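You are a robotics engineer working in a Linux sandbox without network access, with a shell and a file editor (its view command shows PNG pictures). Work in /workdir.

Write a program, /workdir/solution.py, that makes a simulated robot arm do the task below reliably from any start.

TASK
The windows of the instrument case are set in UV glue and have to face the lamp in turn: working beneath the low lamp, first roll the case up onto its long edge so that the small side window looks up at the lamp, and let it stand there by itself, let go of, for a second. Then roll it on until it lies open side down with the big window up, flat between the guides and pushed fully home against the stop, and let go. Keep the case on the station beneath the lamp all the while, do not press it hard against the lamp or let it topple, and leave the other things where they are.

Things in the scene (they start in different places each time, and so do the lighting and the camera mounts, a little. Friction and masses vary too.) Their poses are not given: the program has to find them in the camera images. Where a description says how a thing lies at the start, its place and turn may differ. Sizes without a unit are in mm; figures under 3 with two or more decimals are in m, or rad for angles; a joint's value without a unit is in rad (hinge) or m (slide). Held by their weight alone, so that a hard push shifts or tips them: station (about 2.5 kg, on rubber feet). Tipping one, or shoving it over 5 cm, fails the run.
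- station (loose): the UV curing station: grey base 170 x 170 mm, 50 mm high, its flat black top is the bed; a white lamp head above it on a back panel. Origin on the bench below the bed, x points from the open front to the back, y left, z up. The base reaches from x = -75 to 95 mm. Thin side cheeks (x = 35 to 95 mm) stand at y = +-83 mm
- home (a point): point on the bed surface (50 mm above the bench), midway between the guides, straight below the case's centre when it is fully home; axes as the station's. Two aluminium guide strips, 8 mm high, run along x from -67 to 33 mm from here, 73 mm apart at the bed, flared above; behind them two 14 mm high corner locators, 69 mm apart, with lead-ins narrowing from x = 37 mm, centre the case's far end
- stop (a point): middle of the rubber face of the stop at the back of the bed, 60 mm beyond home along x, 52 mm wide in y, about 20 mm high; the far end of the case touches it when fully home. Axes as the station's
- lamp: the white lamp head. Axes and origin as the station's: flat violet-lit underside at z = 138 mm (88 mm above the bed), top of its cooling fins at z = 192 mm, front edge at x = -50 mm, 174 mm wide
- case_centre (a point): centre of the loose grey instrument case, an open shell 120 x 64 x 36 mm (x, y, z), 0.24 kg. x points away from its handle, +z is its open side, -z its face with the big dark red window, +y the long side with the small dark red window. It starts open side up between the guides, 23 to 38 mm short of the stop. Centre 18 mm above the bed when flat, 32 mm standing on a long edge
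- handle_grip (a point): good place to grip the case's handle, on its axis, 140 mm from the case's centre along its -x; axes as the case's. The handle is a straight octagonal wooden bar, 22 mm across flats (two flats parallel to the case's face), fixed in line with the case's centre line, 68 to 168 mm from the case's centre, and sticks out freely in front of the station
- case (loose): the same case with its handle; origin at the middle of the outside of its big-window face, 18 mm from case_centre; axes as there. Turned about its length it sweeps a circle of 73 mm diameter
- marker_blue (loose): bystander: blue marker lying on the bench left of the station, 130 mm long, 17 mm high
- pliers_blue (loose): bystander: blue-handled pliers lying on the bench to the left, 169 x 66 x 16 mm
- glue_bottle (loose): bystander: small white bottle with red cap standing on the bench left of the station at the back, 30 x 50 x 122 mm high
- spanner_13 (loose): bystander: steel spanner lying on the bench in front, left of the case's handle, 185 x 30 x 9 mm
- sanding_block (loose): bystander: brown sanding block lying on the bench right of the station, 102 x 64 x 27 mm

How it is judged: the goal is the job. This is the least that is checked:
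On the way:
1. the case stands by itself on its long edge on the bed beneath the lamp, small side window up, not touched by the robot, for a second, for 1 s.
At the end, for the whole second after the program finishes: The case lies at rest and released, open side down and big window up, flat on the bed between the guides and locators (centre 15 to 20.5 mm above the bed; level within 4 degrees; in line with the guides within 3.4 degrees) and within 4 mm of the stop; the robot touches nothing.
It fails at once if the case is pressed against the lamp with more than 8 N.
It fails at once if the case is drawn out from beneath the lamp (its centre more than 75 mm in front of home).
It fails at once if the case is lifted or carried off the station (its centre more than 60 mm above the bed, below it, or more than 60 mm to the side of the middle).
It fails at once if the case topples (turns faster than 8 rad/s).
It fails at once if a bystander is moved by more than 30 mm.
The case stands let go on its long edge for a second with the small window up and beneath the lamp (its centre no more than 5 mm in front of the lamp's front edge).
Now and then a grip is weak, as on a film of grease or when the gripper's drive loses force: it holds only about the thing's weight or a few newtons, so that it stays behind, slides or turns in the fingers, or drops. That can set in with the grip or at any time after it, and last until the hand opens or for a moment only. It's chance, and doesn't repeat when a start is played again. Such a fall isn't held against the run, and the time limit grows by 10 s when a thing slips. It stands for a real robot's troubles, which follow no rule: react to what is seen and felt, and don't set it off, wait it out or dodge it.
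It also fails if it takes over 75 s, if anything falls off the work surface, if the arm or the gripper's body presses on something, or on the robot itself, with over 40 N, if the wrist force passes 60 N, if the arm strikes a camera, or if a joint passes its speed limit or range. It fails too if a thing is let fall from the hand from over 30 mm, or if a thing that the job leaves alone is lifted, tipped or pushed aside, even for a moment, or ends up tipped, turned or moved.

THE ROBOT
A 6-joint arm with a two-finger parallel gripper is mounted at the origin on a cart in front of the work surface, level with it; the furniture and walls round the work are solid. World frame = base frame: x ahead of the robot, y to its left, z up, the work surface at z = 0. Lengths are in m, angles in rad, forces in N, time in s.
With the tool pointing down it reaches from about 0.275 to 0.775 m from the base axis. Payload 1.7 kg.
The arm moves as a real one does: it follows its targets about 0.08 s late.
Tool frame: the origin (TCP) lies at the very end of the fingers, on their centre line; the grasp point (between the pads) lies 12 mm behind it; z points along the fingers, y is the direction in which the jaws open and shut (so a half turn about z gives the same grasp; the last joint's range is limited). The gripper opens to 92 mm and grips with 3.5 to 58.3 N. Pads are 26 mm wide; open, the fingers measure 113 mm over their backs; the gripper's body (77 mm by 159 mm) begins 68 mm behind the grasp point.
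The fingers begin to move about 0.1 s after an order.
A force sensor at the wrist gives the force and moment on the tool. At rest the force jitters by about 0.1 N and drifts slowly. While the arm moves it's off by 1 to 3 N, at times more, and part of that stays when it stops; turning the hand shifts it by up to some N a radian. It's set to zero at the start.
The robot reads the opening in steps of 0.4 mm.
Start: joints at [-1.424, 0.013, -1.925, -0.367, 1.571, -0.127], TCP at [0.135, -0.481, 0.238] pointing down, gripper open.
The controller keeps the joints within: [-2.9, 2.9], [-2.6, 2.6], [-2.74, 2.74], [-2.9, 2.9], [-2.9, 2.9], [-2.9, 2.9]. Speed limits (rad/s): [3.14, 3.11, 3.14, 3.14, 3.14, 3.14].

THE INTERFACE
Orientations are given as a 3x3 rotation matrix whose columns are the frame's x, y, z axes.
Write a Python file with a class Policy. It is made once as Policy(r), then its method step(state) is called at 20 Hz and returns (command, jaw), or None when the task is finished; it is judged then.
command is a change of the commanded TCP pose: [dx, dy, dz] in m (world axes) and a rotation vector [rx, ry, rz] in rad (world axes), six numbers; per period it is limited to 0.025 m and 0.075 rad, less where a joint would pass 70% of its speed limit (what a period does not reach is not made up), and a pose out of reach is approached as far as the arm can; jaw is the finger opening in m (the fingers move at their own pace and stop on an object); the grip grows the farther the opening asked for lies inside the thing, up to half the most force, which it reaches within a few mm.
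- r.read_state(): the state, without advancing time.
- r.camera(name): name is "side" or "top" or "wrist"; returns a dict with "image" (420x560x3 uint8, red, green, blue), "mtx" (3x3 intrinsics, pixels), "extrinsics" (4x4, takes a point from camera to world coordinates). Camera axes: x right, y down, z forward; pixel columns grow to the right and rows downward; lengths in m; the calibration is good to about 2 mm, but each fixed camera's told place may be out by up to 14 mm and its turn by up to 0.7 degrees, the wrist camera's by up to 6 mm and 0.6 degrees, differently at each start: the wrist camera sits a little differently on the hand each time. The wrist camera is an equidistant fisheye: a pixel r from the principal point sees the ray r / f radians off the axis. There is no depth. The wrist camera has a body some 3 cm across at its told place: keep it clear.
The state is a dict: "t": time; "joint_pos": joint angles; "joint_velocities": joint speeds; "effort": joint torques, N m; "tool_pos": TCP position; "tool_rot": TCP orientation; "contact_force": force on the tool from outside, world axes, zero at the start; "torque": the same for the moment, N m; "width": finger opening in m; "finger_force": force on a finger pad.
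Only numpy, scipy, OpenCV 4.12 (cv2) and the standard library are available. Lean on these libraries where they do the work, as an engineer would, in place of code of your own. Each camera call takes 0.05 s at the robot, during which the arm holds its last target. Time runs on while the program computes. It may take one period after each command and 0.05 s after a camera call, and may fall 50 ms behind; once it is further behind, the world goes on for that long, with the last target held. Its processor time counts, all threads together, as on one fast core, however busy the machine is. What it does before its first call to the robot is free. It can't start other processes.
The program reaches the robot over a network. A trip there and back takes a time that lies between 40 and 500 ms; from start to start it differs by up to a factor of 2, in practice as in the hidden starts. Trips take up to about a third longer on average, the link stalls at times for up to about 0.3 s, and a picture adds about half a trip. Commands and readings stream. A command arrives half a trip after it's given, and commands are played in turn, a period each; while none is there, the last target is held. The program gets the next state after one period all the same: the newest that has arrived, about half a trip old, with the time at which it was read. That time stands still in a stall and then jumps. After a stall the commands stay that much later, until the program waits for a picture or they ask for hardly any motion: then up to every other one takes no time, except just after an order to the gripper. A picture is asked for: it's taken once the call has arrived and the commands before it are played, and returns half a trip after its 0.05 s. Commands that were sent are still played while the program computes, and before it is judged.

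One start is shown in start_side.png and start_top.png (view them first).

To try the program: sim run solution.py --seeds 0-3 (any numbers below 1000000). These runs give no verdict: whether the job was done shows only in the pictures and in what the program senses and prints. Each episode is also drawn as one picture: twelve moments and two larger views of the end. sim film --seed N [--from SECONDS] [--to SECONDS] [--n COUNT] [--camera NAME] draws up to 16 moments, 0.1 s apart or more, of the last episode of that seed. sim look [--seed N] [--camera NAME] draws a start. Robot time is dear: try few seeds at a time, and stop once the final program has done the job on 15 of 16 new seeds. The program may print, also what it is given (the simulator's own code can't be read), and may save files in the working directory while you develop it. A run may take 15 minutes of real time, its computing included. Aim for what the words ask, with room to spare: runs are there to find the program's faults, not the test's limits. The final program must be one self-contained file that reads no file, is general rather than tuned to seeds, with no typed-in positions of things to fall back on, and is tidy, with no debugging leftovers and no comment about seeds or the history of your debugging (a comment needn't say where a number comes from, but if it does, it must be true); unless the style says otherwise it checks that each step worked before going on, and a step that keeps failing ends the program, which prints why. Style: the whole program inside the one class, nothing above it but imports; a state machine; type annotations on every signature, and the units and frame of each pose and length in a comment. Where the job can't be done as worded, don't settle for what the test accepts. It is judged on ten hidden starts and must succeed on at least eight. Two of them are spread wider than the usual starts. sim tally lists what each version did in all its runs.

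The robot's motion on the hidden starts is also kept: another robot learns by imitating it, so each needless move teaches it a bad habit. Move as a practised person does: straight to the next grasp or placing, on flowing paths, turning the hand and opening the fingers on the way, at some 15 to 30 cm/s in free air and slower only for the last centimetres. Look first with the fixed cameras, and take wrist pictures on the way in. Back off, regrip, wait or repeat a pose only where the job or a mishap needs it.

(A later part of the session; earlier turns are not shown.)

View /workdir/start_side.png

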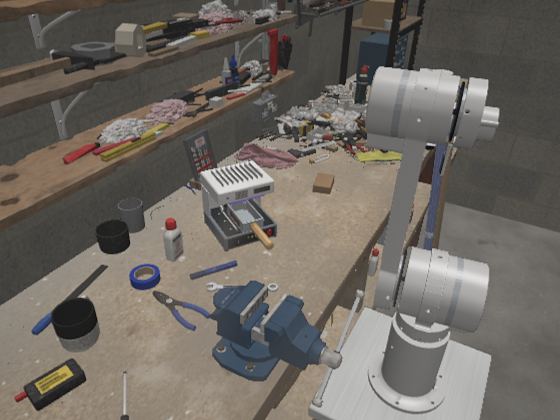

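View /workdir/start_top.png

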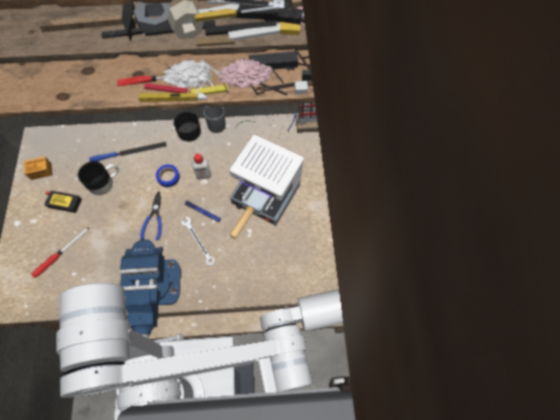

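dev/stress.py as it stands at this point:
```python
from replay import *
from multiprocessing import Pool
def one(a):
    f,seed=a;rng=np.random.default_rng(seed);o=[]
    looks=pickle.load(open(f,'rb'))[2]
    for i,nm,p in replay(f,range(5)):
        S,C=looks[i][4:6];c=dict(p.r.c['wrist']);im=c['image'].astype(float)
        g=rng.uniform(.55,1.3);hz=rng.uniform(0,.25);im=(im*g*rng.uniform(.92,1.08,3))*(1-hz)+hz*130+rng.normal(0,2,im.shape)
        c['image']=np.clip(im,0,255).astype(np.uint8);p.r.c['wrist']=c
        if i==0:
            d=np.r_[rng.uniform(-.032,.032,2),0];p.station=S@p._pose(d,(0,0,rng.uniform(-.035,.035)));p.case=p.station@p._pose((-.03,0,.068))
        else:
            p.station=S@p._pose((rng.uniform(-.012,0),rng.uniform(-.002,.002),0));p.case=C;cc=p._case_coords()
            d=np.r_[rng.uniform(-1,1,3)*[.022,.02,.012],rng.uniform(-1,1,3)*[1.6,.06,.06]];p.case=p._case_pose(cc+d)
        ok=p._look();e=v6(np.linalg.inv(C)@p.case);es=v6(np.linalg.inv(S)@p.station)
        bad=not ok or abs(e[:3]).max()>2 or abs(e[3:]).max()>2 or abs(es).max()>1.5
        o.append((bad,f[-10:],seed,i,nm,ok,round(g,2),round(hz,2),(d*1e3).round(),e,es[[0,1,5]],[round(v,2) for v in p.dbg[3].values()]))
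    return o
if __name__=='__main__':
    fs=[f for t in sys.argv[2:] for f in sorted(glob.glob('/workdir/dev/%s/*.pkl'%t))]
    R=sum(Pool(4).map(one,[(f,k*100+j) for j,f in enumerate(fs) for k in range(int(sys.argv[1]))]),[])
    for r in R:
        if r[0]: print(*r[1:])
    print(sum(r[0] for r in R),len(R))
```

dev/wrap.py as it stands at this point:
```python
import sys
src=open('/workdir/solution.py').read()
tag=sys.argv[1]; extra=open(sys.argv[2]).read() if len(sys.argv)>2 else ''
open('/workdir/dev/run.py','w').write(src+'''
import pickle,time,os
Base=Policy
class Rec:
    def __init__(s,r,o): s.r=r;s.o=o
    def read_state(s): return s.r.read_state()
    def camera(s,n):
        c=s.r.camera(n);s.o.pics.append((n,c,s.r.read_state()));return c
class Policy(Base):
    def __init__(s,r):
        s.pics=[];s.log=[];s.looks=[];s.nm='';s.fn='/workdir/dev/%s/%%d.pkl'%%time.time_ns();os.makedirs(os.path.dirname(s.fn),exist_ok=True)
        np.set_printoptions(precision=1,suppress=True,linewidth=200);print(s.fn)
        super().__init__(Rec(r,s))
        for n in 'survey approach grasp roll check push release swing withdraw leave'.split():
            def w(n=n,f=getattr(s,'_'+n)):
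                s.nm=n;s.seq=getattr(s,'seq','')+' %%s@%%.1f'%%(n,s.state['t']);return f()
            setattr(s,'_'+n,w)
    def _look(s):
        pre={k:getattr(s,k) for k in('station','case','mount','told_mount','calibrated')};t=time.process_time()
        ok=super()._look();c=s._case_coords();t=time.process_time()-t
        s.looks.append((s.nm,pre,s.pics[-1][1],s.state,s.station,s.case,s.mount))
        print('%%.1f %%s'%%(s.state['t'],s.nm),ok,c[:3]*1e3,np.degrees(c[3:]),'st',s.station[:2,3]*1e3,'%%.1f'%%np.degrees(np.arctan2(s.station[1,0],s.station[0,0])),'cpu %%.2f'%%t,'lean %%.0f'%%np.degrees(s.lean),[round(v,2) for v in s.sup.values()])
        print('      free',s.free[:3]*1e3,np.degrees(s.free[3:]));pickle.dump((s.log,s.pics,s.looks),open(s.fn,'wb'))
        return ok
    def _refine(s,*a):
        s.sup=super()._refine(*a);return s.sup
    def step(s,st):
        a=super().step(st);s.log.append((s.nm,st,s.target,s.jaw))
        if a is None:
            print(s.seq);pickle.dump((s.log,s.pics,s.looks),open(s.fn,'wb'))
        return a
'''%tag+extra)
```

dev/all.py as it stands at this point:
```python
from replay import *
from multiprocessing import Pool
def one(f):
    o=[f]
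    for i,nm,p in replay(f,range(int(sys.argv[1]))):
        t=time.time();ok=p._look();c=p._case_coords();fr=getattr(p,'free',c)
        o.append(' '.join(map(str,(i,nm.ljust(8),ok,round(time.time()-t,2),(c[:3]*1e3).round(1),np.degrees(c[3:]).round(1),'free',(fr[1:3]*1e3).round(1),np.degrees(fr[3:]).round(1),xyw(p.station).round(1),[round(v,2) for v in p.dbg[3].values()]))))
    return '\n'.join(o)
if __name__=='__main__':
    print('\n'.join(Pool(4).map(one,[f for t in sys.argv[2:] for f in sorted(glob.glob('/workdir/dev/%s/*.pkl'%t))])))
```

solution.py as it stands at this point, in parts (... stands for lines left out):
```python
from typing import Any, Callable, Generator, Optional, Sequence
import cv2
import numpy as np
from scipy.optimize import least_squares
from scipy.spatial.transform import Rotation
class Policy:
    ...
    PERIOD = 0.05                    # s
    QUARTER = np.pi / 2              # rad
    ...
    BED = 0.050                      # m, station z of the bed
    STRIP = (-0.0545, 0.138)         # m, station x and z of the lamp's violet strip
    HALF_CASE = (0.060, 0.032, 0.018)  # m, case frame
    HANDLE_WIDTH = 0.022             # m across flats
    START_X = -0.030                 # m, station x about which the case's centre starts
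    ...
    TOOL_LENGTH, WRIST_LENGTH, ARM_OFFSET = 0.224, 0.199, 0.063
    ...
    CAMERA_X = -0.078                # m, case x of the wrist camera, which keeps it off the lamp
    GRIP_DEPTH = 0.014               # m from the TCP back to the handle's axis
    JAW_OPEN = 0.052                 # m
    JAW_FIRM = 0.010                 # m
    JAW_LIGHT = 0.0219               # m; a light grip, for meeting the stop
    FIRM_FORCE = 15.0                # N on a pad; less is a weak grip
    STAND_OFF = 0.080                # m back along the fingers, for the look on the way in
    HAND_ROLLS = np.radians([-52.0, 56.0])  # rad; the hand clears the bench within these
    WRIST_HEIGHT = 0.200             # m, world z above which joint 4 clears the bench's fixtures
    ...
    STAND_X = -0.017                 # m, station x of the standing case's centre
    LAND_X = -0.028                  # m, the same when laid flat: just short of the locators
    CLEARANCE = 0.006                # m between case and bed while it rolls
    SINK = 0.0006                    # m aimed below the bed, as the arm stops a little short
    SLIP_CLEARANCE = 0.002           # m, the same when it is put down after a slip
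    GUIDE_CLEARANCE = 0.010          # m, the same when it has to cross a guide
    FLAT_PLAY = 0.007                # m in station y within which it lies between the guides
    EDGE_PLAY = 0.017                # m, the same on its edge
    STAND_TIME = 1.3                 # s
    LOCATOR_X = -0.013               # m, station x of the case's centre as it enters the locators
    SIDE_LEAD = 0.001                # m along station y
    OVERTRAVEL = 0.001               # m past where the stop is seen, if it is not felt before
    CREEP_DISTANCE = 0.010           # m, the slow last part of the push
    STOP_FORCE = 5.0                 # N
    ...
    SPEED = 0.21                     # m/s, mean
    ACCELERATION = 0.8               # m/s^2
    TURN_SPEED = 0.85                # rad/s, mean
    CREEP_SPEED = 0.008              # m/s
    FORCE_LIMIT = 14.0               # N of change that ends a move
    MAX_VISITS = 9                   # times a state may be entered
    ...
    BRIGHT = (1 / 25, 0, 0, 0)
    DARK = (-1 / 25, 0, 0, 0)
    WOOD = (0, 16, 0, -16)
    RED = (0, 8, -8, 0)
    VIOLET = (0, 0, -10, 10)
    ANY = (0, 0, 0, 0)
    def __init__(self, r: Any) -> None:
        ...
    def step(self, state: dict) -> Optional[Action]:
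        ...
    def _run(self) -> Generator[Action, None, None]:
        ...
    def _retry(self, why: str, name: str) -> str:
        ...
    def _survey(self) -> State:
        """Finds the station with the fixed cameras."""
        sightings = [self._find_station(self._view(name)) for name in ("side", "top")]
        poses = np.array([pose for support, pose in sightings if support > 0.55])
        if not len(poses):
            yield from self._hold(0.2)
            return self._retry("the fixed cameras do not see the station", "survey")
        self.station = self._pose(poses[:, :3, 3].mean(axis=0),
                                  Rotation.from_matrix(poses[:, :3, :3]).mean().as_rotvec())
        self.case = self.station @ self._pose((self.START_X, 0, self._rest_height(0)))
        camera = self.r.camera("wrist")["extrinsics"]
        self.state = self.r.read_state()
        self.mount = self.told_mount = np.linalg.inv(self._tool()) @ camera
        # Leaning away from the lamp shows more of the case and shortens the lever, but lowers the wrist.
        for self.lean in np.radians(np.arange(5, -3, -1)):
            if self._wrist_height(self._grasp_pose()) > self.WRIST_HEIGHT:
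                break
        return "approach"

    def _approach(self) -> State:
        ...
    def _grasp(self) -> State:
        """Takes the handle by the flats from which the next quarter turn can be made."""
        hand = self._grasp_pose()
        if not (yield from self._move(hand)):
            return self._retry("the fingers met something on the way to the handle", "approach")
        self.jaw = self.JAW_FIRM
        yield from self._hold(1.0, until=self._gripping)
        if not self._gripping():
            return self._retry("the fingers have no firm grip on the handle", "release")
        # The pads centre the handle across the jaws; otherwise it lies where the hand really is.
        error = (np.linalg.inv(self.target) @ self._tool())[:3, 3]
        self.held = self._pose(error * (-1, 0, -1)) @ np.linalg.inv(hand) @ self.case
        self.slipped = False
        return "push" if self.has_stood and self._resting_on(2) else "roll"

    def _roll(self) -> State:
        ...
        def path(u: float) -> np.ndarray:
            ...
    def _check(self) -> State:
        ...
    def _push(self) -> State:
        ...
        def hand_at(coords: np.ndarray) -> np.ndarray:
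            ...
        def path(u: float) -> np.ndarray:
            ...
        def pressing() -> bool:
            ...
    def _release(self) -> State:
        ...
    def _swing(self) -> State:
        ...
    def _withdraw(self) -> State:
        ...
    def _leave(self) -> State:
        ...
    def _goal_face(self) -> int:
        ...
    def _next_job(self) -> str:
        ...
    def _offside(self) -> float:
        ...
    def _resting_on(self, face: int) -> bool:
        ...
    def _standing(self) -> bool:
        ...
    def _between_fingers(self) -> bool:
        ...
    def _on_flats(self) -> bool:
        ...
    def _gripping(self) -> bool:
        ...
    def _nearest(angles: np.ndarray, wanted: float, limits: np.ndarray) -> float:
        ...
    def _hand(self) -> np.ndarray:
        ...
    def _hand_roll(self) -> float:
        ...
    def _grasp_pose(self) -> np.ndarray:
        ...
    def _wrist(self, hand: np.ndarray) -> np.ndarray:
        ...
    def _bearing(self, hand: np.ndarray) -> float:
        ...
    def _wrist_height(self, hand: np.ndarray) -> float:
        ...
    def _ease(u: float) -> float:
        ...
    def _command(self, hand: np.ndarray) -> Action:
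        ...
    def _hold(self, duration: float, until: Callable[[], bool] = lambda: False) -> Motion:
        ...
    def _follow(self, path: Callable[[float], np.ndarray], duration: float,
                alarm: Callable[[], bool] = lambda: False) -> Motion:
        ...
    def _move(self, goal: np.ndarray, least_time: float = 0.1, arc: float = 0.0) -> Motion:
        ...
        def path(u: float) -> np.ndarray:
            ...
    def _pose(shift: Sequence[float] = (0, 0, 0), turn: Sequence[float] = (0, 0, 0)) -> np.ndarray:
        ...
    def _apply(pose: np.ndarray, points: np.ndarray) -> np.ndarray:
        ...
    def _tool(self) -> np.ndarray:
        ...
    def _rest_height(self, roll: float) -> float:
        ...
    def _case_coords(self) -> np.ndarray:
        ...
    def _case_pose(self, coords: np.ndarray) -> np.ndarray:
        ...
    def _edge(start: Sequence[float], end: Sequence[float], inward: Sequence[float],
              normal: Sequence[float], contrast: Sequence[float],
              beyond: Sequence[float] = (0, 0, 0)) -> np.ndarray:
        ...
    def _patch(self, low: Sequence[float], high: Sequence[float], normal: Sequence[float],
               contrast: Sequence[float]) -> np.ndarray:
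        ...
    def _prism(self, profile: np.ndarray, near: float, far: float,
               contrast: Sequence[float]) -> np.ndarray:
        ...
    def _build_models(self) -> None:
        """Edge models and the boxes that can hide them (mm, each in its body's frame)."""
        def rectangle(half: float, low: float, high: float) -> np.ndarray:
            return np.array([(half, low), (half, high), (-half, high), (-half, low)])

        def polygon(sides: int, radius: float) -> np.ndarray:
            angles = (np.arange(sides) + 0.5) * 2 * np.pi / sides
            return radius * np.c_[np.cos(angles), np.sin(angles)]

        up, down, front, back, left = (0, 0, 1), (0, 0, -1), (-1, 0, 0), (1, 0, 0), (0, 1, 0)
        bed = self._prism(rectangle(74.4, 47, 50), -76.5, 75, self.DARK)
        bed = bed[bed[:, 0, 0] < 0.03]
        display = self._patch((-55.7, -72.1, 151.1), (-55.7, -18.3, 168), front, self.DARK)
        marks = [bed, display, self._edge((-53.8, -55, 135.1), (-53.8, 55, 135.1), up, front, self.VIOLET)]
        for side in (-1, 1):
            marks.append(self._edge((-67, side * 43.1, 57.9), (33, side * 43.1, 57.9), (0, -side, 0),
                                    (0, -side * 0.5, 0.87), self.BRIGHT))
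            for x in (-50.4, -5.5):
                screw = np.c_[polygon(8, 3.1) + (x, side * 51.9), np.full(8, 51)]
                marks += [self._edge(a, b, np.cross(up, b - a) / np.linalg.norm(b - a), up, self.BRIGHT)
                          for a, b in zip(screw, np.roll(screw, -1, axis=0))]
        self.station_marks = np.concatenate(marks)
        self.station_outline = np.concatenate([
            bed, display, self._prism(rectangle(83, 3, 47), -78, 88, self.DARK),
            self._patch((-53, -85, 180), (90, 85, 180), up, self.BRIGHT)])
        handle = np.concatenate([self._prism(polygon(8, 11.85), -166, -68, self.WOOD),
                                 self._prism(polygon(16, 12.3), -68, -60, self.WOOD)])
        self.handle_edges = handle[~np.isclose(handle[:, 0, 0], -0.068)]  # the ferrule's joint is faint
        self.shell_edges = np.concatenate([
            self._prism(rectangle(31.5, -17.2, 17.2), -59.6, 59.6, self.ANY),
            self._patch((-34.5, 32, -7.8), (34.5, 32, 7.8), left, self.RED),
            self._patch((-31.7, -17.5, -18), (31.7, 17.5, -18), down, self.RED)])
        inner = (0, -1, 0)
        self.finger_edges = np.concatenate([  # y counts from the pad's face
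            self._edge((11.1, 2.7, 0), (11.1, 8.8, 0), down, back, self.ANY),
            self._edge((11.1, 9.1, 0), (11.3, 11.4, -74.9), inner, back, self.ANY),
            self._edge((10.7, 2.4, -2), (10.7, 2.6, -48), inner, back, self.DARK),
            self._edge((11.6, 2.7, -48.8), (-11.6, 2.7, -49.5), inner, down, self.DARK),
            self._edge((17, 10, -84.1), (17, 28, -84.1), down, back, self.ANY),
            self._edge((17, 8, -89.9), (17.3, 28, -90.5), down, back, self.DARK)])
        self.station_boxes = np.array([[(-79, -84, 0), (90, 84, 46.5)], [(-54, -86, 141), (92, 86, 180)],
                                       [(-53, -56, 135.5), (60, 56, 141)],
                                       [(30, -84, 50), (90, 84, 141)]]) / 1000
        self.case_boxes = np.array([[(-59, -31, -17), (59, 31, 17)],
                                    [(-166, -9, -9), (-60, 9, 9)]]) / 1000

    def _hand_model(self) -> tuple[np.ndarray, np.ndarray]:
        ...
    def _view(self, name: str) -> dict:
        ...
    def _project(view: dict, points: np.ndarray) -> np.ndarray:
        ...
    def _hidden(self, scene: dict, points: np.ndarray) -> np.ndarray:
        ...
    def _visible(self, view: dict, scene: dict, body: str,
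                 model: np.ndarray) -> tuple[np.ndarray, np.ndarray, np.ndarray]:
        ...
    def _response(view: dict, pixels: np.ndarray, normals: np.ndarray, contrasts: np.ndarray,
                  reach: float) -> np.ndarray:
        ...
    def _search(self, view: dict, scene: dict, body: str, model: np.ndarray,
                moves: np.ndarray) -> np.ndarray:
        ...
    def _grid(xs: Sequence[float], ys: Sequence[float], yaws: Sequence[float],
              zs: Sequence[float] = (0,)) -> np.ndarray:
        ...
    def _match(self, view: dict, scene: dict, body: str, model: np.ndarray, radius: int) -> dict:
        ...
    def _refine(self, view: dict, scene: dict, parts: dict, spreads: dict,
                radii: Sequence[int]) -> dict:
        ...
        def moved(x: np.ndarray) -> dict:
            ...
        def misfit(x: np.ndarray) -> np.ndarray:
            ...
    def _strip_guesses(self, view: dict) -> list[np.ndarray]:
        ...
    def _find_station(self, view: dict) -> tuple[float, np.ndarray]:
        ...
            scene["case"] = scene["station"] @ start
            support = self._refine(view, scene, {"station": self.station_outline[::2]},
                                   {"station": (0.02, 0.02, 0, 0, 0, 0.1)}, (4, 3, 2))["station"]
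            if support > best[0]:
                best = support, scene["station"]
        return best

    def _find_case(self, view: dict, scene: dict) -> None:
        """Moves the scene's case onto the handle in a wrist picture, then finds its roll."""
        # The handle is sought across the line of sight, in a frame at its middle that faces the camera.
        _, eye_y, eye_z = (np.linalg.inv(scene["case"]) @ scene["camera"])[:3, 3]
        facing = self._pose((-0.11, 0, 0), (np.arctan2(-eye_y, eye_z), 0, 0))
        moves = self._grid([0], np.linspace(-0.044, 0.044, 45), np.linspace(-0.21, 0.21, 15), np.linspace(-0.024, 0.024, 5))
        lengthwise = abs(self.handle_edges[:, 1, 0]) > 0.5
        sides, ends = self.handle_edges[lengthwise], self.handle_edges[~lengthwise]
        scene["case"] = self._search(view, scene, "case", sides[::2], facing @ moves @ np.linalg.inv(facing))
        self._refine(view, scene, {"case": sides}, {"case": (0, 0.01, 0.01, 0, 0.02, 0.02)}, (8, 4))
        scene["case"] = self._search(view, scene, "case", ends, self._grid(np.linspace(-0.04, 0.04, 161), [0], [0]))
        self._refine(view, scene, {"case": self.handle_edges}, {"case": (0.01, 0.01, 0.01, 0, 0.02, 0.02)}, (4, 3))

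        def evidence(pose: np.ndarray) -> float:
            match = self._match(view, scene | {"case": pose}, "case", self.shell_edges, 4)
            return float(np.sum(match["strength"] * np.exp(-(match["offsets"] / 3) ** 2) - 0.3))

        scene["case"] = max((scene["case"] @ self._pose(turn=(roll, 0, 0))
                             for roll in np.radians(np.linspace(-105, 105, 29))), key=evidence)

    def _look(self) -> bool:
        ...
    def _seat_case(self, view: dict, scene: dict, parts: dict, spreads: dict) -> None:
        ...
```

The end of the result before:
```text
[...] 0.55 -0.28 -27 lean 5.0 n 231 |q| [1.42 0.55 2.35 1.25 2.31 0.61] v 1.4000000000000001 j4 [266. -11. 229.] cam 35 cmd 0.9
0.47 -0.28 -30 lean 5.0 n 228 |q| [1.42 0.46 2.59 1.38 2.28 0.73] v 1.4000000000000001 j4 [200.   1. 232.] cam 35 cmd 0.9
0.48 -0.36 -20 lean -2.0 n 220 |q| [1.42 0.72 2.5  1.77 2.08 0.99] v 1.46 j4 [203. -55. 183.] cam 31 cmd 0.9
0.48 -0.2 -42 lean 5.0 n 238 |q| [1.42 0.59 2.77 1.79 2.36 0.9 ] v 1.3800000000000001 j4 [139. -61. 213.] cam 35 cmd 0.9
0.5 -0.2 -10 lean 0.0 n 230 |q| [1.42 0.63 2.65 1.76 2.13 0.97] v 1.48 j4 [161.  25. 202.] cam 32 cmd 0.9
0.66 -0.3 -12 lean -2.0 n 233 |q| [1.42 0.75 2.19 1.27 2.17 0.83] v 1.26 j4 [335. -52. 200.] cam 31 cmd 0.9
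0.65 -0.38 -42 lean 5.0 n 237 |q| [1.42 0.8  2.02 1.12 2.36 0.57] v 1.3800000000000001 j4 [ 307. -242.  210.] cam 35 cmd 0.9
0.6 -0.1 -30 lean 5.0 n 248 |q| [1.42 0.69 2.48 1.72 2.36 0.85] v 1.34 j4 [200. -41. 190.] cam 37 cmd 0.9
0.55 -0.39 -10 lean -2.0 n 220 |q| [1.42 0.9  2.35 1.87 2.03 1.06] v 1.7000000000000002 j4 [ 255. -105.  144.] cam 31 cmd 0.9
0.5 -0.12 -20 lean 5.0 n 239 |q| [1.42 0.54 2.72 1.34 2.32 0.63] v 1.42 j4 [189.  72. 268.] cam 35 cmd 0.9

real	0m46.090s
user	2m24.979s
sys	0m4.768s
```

```bash
cd /workdir; python3 - <<'E'
s=open('solution.py').read()
def rep(a,b):
    global s
    assert a in s,a
    s=s.replace(a,b)
def between(a,b,new):
    global s
    i=s.index(a);j=s.index(b,i);s=s[:i]+new+s[j:]
s=s[:s.index("    def _find_case(")]+'''    def _find_handle(self, view: dict, scene: dict) -> None:
        """Moves the scene's case so that its handle covers the one in a wrist picture."""
        # The handle is sought across the line of sight, in a frame at its middle that faces the camera.
        _, eye_y, eye_z = (np.linalg.inv(scene["case"]) @ scene["camera"])[:3, 3]
        facing = self._pose((-0.11, 0, 0), (np.arctan2(-eye_y, eye_z), 0, 0))
        moves = self._grid([0], np.linspace(-0.044, 0.044, 45), np.linspace(-0.21, 0.21, 15), (-0.015, 0, 0.015))
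        lengthwise = abs(self.handle_edges[:, 1, 0]) > 0.5
        sides, ends = self.handle_edges[lengthwise], self.handle_edges[~lengthwise]
        scene["case"] = self._search(view, scene, "case", sides[::2], facing @ moves @ np.linalg.inv(facing))
        self._refine(view, scene, {"case": sides}, {"case": (0, 0.01, 0.01, 0, 0.02, 0.02)}, (8, 4))
        scene["case"] = self._search(view, scene, "case", ends, self._grid(np.linspace(-0.04, 0.04, 161), [0], [0]))
        self._refine(view, scene, {"case": self.handle_edges}, {"case": (0.01, 0.01, 0.01, 0, 0.02, 0.02)}, (4, 3))

    def _seated(self, scene: dict, roll: float, raised: float) -> np.ndarray:
        """World pose of a case that touches the bed and has its handle where the camera sees it.

        It has this roll (rad), and its near end is raised (m) off the bed.
        """
        to_station = np.linalg.inv(scene["station"])
        eye = (to_station @ scene["camera"])[:3, 3]
        rays = self._apply(to_station @ scene["case"], np.array([(-0.06, 0, 0), (-0.15, 0, 0)])) - eye
        heights = self._rest_height(roll) + raised * np.array([1, 1.75])
        near_end, handle = eye + rays * ((heights - eye[2]) / rays[:, 2])[:, None]
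        dx, dy, dz = near_end - handle
        turn = Rotation.from_euler("xyz", (roll, np.arctan2(-dz, np.hypot(dx, dy)), np.arctan2(dy, dx)))
        return scene["station"] @ self._pose(near_end, turn.as_rotvec()) @ self._pose((0.06, 0, 0))

    def _hits(self, view: dict, scene: dict, case: np.ndarray, model: np.ndarray, radius: int) -> np.ndarray:
        """How well (0 to 1) each visible sample of a model is found with the case at a world pose."""
        match = self._match(view, scene | {"case": case}, "case", model, radius)
        return np.minimum(2 * match["strength"], 1) * np.exp(-(1.5 * match["offsets"] / radius) ** 2)

    def _find_case(self, view: dict, scene: dict) -> float:
        """Fits the scene's case to a wrist picture; returns how well (0 to 1) its shell is seen.

        One picture tells distance poorly, so the case is first tried lying square on the bed.
        Only if that fits badly is it tried at every roll and tilt, free to move.
        """
        def quality(case: np.ndarray, radius: int) -> float:
            hits = self._hits(view, scene, case, self.shell_edges, radius)
            return float(hits.sum() / max(len(hits), 20))

        def fitted(case: np.ndarray, spread: Sequence[float]) -> tuple[float, np.ndarray]:
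            # Half a turn leaves the shape the same, so the windows decide that.
            case = max((case, case @ self._pose(turn=(np.pi, 0, 0))),
                       key=lambda pose: np.sum(self._hits(view, scene, pose, self.window_edges, 10) - 0.25))
            trial = scene | {"case": case}
            self._refine(view, trial, {"case": self.case_edges}, {"case": spread}, (6, 4, 3, 2))
            return quality(trial["case"], 3), trial["case"]

        face = round(self._case_coords()[3] / self.QUARTER)
        self._find_handle(view, scene)
        square = max((self._seated(scene, (face + step) * self.QUARTER, 0) for step in (0, -1)),
                     key=lambda case: quality(case, 6))
        fits = [fitted(square, (0.005, 0.005, 0, 0, 0, 0.03))]
        self.free = np.r_[fits[0][0], 0] #DBG
        if fits[0][0] < 0.75:
            rolls = face * self.QUARTER + np.radians(np.arange(-90, 90, 6))
            trials = [self._seated(scene, roll, raised) for roll in rolls for raised in (0, 0.005, 0.010)]
            for case in sorted(trials, key=lambda case: -quality(case, 6))[:4]:
                score, case = fitted(case, (0.005, 0.005, 0.005, 0.1, 0.03, 0.03))
                self.free[1] = max(self.free[1], score) #DBG
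                fits.append((score - 0.12, case))
        scene["case"] = max(fits, key=lambda fit: fit[0])[1]
        return quality(scene["case"], 3)

    def _look(self) -> bool:
        """Updates station, case and camera mount from a wrist picture; False if they are not seen."""
        view = self._view("wrist")
        self.state = self.r.read_state()
        tool = view["extrinsics"] @ np.linalg.inv(self.told_mount)
        scene = {"camera": tool @ self.mount, "tool": tool, "station": self.station, "case": self.case}
        parts = {"tool": self._hand_model()[0], "station": self.station_marks}
        if self.calibrated:
            spreads = {"camera": (0.0003,) * 3 + (0.001,) * 3, "station": (0.002, 0.002, 0, 0, 0, 0.004)}
            moves = self._grid(np.linspace(-0.003, 0.018, 29), np.linspace(-0.004, 0.004, 9), (-0.015, 0, 0.015))
        else:
            # The fingers, whose place is known, show how the camera really sits on the hand.
            spreads = {"camera": (0.002,) * 3 + (0.004,) * 3, "station": (0.01, 0.01, 0, 0, 0, 0.05)}
            shifts = np.linspace(-0.008, 0.008, 17)
            seen_at = self._search(view, scene, "tool", parts["tool"][::2], self._grid(shifts, shifts, [0], shifts[::2]))
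            scene["camera"] = tool @ np.linalg.inv(seen_at) @ scene["camera"]
            self._refine(view, scene, {"tool": parts["tool"]}, {"camera": spreads["camera"]}, (4, 3, 2))
            shifts = np.linspace(-0.042, 0.042, 29)
            moves = self._grid(shifts, shifts, (-0.03, 0, 0.03))
        scene["station"] = self._search(view, scene, "station", self.station_marks[::2], moves)
        scene["case"] = scene["station"] @ np.linalg.inv(self.station) @ self.case
        support = self._refine(view, scene, parts, spreads, (6, 4, 3, 2, 2))
        support["case"] = self._find_case(view, scene)
        self.dbg = view, scene, parts | {"case": self.case_edges}, support #DBG
        if min(support.values()) < 0.5:
            return False
        self.station, self.case = scene["station"], scene["case"]
        self.mount, self.calibrated = np.linalg.inv(tool) @ scene["camera"], True
        return True
'''
between("        self.shell_edges =","        inner =",'''        self.shell_edges = self._prism(rectangle(31.5, -17.2, 17.2), -59.6, 59.6, self.ANY)
        self.window_edges = np.concatenate([self._patch((-34.5, 32, -7.8), (34.5, 32, 7.8), left, self.RED),
                                            self._patch((-31.7, -17.5, -18), (31.7, 17.5, -18), down, self.RED)])
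        self.case_edges = np.concatenate([self.handle_edges, self.shell_edges, self.window_edges])
''')
rep('''            if self._wrist_height(self._grasp_pose()) > self.WRIST_HEIGHT:
''','''            hand = self._grasp_pose()
            rolled = self.case @ self._pose(turn=(self.QUARTER, 0, 0)) @ np.linalg.inv(self.case) @ hand
            if min(self._wrist_height(hand), self._wrist_height(rolled)) > self.WRIST_HEIGHT:
''')
open('solution.py','w').write(s)
s=open('dev/wrap.py').read()
rep("print('      free',s.free[:3]*1e3,np.degrees(s.free[3:]));","")
rep("[round(v,2) for v in s.sup.values()]","[round(v,2) for v in s.dbg[3].values()],s.free*100")
open('dev/wrap.py','w').write(s)
s=open('dev/all.py').read()
rep("(fr[1:3]*1e3).round(1),np.degrees(fr[3:]).round(1)","fr")
open('dev/all.py','w').write(s)
s=open('dev/stress.py').read()
rep("p.dbg[3].values()]))","p.dbg[3].values()],p.free))")
open('dev/stress.py','w').write(s)
E
cd dev; OMP_NUM_THREADS=1 python3 all.py 5 rd r2 r3; time OMP_NUM_THREADS=1 python3 stress.py 10 r3
```

```text
/workdir/dev/rd/1.pkl
0 approach True 0.96 [-27.3  -0.1  64.1] [-1.5  4.2 -0.9] free [0.73 0.89] [ 546.4 -316.8  -33. ] [0.98, 0.97, 0.89]
1 approach True 0.45 [-26.2   1.9  68. ] [0.  0.  0.5] free [0.91 0.  ] [ 546.3 -316.7  -32.9] [1.0, 1.0, 0.91]
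2 approach True 0.5 [-26.3   1.8  68. ] [0.  0.  0.9] free [0.81 0.  ] [ 546.9 -316.9  -33.1] [0.99, 0.82, 0.81]
3 approach True 1.09 [-26.6  -0.1  67.3] [-2.2  0.4 -0.1] free [0.68 0.85] [ 546.1 -316.4  -33.1] [0.99, 1.0, 0.85]
/workdir/dev/r2/1799218624284325713.pkl
0 approach True 0.68 [-36.7  -0.3  68. ] [ 0.   0.  -0.4] free [0.93 0.  ] [ 600.3 -261.4  -23.4] [1.0, 0.98, 0.93]
1 check    True 0.32 [-17.9  -3.   82. ] [90.  0. -1.] free [0.8 0. ] [ 600.1 -260.3  -22.8] [1.0, 0.99, 0.8]
2 swing    True 0.32 [-17.2  -2.2  82. ] [90.  0. -0.] free [0.87 0.  ] [ 600.5 -261.6  -23.3] [1.0, 0.99, 0.87]
3 check    True 0.89 [-27.7  -1.6  68. ] [180.    0.   -0.2] free [0.72 0.77] [ 600.3 -261.2  -23.3] [1.0, 1.0, 0.72]
4 release  True 0.33 [-13.4  -3.7  68. ] [180.    0.   -0.7] free [0.91 0.  ] [ 605.4 -262.8  -23.1] [1.0, 0.89, 0.91]
/workdir/dev/r2/1799218624320353915.pkl
0 approach True 0.5 [-31.6  -2.1  68. ] [0. 0. 1.] free [0.8 0. ] [ 561.6 -337.1  -24. ] [0.92, 0.93, 0.8]
1 check    True 0.66 [-16.5  -2.3  81.2] [90.7  1.8  0.9] free [0.74 0.95] [ 561.2 -336.3  -23.8] [0.99, 1.0, 0.95]
2 swing    True 0.32 [-16.4  -2.5  82. ] [90.   0.   0.3] free [0.82 0.  ] [ 561.2 -337.4  -24.2] [0.95, 0.97, 0.82]
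3 check    True 0.3 [-29.   -2.5  68. ] [180.    0.    0.1] free [0.93 0.  ] [ 561.4 -336.7  -24.1] [0.98, 1.0, 0.93]
4 release  True 0.32 [-13.3  -3.1  68. ] [180.    0.   -0.5] free [0.93 0.  ] [ 566.7 -338.8  -24. ] [0.98, 0.87, 0.93]
/workdir/dev/r2/1799218624675380187.pkl
0 approach True 0.57 [-29.2   1.   68. ] [ 0.   0.  -0.7] free [0.81 0.  ] [ 564.1 -283.6  -31.6] [0.98, 0.99, 0.81]
1 check    True 0.82 [-17.6   1.   80.2] [90.3  0.4  0.2] free [0.73 0.9 ] [ 563.5 -283.2  -31.6] [0.99, 0.92, 0.9]
2 swing    True 0.27 [-17.   -1.7  82. ] [90.   0.  -0.2] free [0.86 0.  ] [ 563.9 -283.8  -31.6] [0.98, 0.99, 0.86]
3 check    True 0.31 [-28.   -1.2  68. ] [180.    0.   -0.6] free [0.81 0.  ] [ 563.8 -282.8  -31.1] [1.0, 0.95, 0.81]
4 release  True 0.29 [-6.5 -2.8 68. ] [180.    0.   -0.2] free [0.93 0.  ] [ 564.  -283.8  -31.7] [0.99, 0.84, 0.93]
/workdir/dev/r2/1799218624752210245.pkl
0 approach True 1.14 [-29.4  -4.4  62.4] [ 0.2  2.5 -2.2] free [0.67 0.79] [ 520.9 -309.8  -31.7] [0.99, 0.8, 0.79]
1 check    True 0.35 [-15.2  -1.3  82. ] [90.   0.  -0.5] free [0.89 0.  ] [ 520.5 -309.2  -31.7] [1.0, 0.95, 0.89]
2 swing    True 0.32 [-16.2  -2.5  82. ] [90.  0. -0.] free [0.78 0.  ] [ 521.  -309.8  -31.8] [0.99, 0.99, 0.78]
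3 check    True 0.31 [-28.9  -1.9  68. ] [180.    0.   -0.2] free [0.88 0.  ] [ 520.7 -309.4  -31.7] [1.0, 1.0, 0.88]
4 release  True 0.37 [-21.2  -2.6  68. ] [180.    0.   -0.8] free [0.93 0.  ] [ 520.5 -309.4  -31.6] [1.0, 0.68, 0.93]
/workdir/dev/r3/1799219443893784568.pkl
0 approach True 1.03 [-24.9  -4.   63.4] [ 0.2  1.7 -0. ] free [0.71 0.85] [ 548.9 -289.7  -28.2] [0.98, 0.97, 0.85]
1 check    True 0.32 [-16.8  -0.1  82. ] [90.   0.  -0.3] free [0.91 0.  ] [ 548.4 -289.2  -28.3] [0.96, 1.0, 0.91]
2 swing    True 0.32 [-16.7  -1.3  82. ] [90.  0. -0.] free [0.8 0. ] [ 548.7 -289.8  -28.4] [0.99, 0.99, 0.8]
3 check    True 0.27 [-28.   -0.7  68. ] [180.    0.   -0.3] free [0.87 0.  ] [ 548.5 -289.3  -28.4] [0.99, 1.0, 0.87]
4 release  True 0.31 [-0.5  0.7 68. ] [180.    0.   -0.1] free [0.94 0.  ] [ 548.6 -289.8  -28.3] [0.98, 0.9, 0.94]
/workdir/dev/r3/1799219443896465410.pkl
0 approach True 0.77 [-37.5  -3.8  63.5] [ 0.5  1.6 -1.8] free [0.74 0.86] [ 571.4 -285.8  -28.1] [1.0, 0.88, 0.86]
1 check    True 0.22 [-17.   -0.6  82. ] [90.  -0.  -0.5] free [0.9 0. ] [ 570.9 -285.5  -28.2] [0.99, 0.95, 0.9]
2 swing    True 0.61 [-16.7  -1.1  82. ] [90.   0.   0.1] free [0.6  0.71] [ 571.1 -285.8  -28.3] [1.0, 0.99, 0.6]
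3 check    True 0.24 [-28.7  -0.5  68. ] [180.    0.   -0.3] free [0.82 0.  ] [ 570.9 -285.5  -28.3] [1.0, 1.0, 0.82]
4 release  True 0.27 [-0.6  0.7 68. ] [180.   0.  -0.] free [0.81 0.  ] [ 571.3 -286.2  -28.1] [0.99, 0.89, 0.81]
/workdir/dev/r3/1799219443914566446.pkl
0 approach True 0.98 [-29.4  -0.7  68. ] [ 0.   0.  -0.5] free [0.7  0.81] [ 520.8 -309.7  -31.8] [0.99, 0.8, 0.7]
1 check    True 0.26 [-15.5   0.2  82. ] [90.  -0.  -0.5] free [0.83 0.  ] [ 520.5 -309.3  -31.7] [0.99, 0.97, 0.83]
2 swing    True 0.24 [-16.6  -1.   82. ] [90.   0.   0.2] free [0.81 0.  ] [ 520.7 -309.9  -32. ] [1.0, 0.97, 0.81]
3 check    True 0.25 [-28.6  -1.3  68. ] [180.    0.   -0.6] free [0.81 0.  ] [ 520.7 -309.4  -31.8] [0.99, 1.0, 0.81]
4 release  True 0.27 [-0.6  1.3 68. ] [180.    0.    0.1] free [0.89 0.  ] [ 520.9 -310.   -31.6] [0.99, 0.9, 0.89]
/workdir/dev/r3/1799219444431962121.pkl
0 approach True 0.44 [-36.7  -0.3  68. ] [ 0.   0.  -0.4] free [0.91 0.  ] [ 600.2 -261.5  -23.5] [1.0, 0.96, 0.91]
1 check    True 0.28 [-17.6  -1.1  82. ] [90.   0.  -0.8] free [0.84 0.  ] [ 600.3 -261.2  -23.4] [0.99, 0.98, 0.84]
2 swing    True 0.27 [-17.   -1.4  82. ] [90.   0.  -0.2] free [0.84 0.  ] [ 600.5 -261.6  -23.4] [0.99, 0.99, 0.84]
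3 check    True 0.27 [-28.7  -0.6  68. ] [180.    0.   -0.4] free [0.88 0.  ] [ 600.4 -261.4  -23.5] [1.0, 1.0, 0.88]
4 release  True 0.34 [-0.7  0.3 68. ] [180.   -0.   -0.2] free [0.92 0.  ] [ 600.6 -261.8  -23.2] [1.0, 0.95, 0.92]
784568.pkl 0 0 approach True 1.03 0.07 [-18.  18.   0.] [ 0.12 -3.06 -4.46  0.27  1.67 -0.92] [0.21 0.19 0.23] [0.98, 0.97, 0.85] [0.71 0.85]
784568.pkl 100 0 approach True 1.18 0.15 [ -1. -24.   0.] [ 0.11 -3.09 -4.51  0.27  1.68 -0.92] [0.2  0.19 0.22] [0.98, 0.97, 0.86] [0.7  0.86]
784568.pkl 200 0 approach True 1.04 0.17 [ 19. -26.   0.] [ 0.14 -3.12 -4.52  0.29  1.67 -0.91] [0.23 0.19 0.24] [0.98, 0.97, 0.85] [0.72 0.85]
784568.pkl 300 0 approach True 1.05 0.14 [-21.  10.   0.] [ 0.12 -3.15 -4.52  0.3   1.67 -0.94] [0.23 0.18 0.24] [0.98, 0.97, 0.87] [0.71 0.87]
784568.pkl 400 0 approach True 0.7 0.15 [-18.  12.   0.] [ 0.06 -3.15 -4.6   0.4   1.7  -0.97] [0.17 0.12 0.18] [0.98, 0.96, 0.85] [0.72 0.85]
784568.pkl 500 0 approach True 0.98 0.21 [-8. 22.  0.] [ 0.08 -3.04 -4.53  0.36  1.7  -0.93] [0.21 0.23 0.27] [0.98, 0.97, 0.86] [0.71 0.86]
784568.pkl 600 0 approach True 0.71 0.0 [ 26. -20.   0.] [ 0.1  -3.06 -4.51  0.26  1.69 -0.9 ] [0.2  0.22 0.24] [0.98, 0.97, 0.85] [0.72 0.85]
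784568.pkl 700 0 approach True 0.74 0.06 [25. -0.  0.] [ 0.08 -3.17 -4.65  0.32  1.7  -0.93] [0.15 0.14 0.19] [0.98, 0.98, 0.86] [0.73 0.86]
784568.pkl 700 4 release True 0.71 0.16 [  12.  -19.    6. 1201.   29.   33.] [ -2.18  15.04 -10.55  -5.15  -0.11   0.35] [-0.27  0.18 -0.01] [0.98, 0.72, 0.84] [0.68 0.84]
784568.pkl 800 0 approach True 0.81 0.0 [-28.  14.   0.] [ 0.17 -3.11 -4.55  0.26  1.68 -0.91] [0.23 0.22 0.25] [0.98, 0.97, 0.86] [0.71 0.86]
465410.pkl 1 0 approach True 0.93 0.24 [ 19. -14.   0.] [ 0.39 -2.71 -4.27  0.59  1.31 -0.54] [0.29 0.17 0.2 ] [1.0, 0.89, 0.86] [0.73 0.86]
465410.pkl 101 0 approach True 1.26 0.09 [ 28. -19.   0.] [ 0.34 -2.79 -4.52  0.52  1.4  -0.63] [0.13 0.09 0.1 ] [1.0, 0.81, 0.84] [0.69 0.84]
465410.pkl 201 0 approach True 1.29 0.13 [-19.  22.   0.] [ 0.29 -2.85 -4.7   0.53  1.58 -0.77] [0.09 0.1  0.08] [1.0, 0.81, 0.85] [0.69 0.85]
465410.pkl 301 0 approach True 0.85 0.05 [-25. -31.   0.] [ 0.35 -2.86 -4.48  0.51  1.54 -0.74] [0.23 0.18 0.2 ] [1.0, 0.88, 0.86] [0.73 0.86]
465410.pkl 401 0 approach True 1.07 0.1 [28. 22.  0.] [-0.01  0.07  0.    0.    0.   -0.02] [ 0.01  3.6  -0.24] [1.0, 0.7, 0.8] [0.8 0. ]
465410.pkl 501 0 approach True 1.3 0.16 [15. -9.  0.] [ 0.31 -2.97 -4.78  0.51  1.56 -0.76] [0.1  0.09 0.1 ] [1.0, 0.81, 0.85] [0.68 0.85]
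465410.pkl 601 0 approach True 1.17 0.0 [-1. 11.  0.] [ 0.49 -3.33 -5.17  0.32  1.31 -0.65] [0.13 0.13 0.09] [1.0, 0.81, 0.89] [0.68 0.89]
566446.pkl 202 0 approach True 0.81 0.11 [22.  3.  0.] [-0.04  0.04  0.    0.    0.    0.03] [ 0.06  4.33 -0.03] [1.0, 0.66, 0.72] [0.72 0.8 ]
566446.pkl 402 0 approach True 0.75 0.22 [26. -8.  0.] [-0.07  0.11  0.    0.    0.    0.04] [ 0.03  4.42 -0.04] [1.0, 0.66, 0.72] [0.72 0.81]
566446.pkl 602 0 approach True 0.75 0.22 [31.  4.  0.] [-0.08  0.21  0.    0.    0.    0.08] [-0.01  4.48 -0.05] [1.0, 0.66, 0.73] [0.73 0.81]
566446.pkl 802 0 approach True 1.3 0.1 [10. 14.  0.] [-0.23 -4.33 -6.67  0.05  3.24 -2.08] [ 0.05  4.39 -0.04] [1.0, 0.66, 0.82] [0.69 0.82]
962121.pkl 403 3 check True 1.13 0.19 [   21.   -16.     4. -1278.    30.    -1.] [ 22.02  16.54 -19.18 -32.12  -0.97  -2.41] [ 0.38 -0.55 -0.55] [1.0, 0.54, 0.53] [0.18 0.53]
22 200

real	0m33.115s
user	1m43.268s
sys	0m4.690s
```

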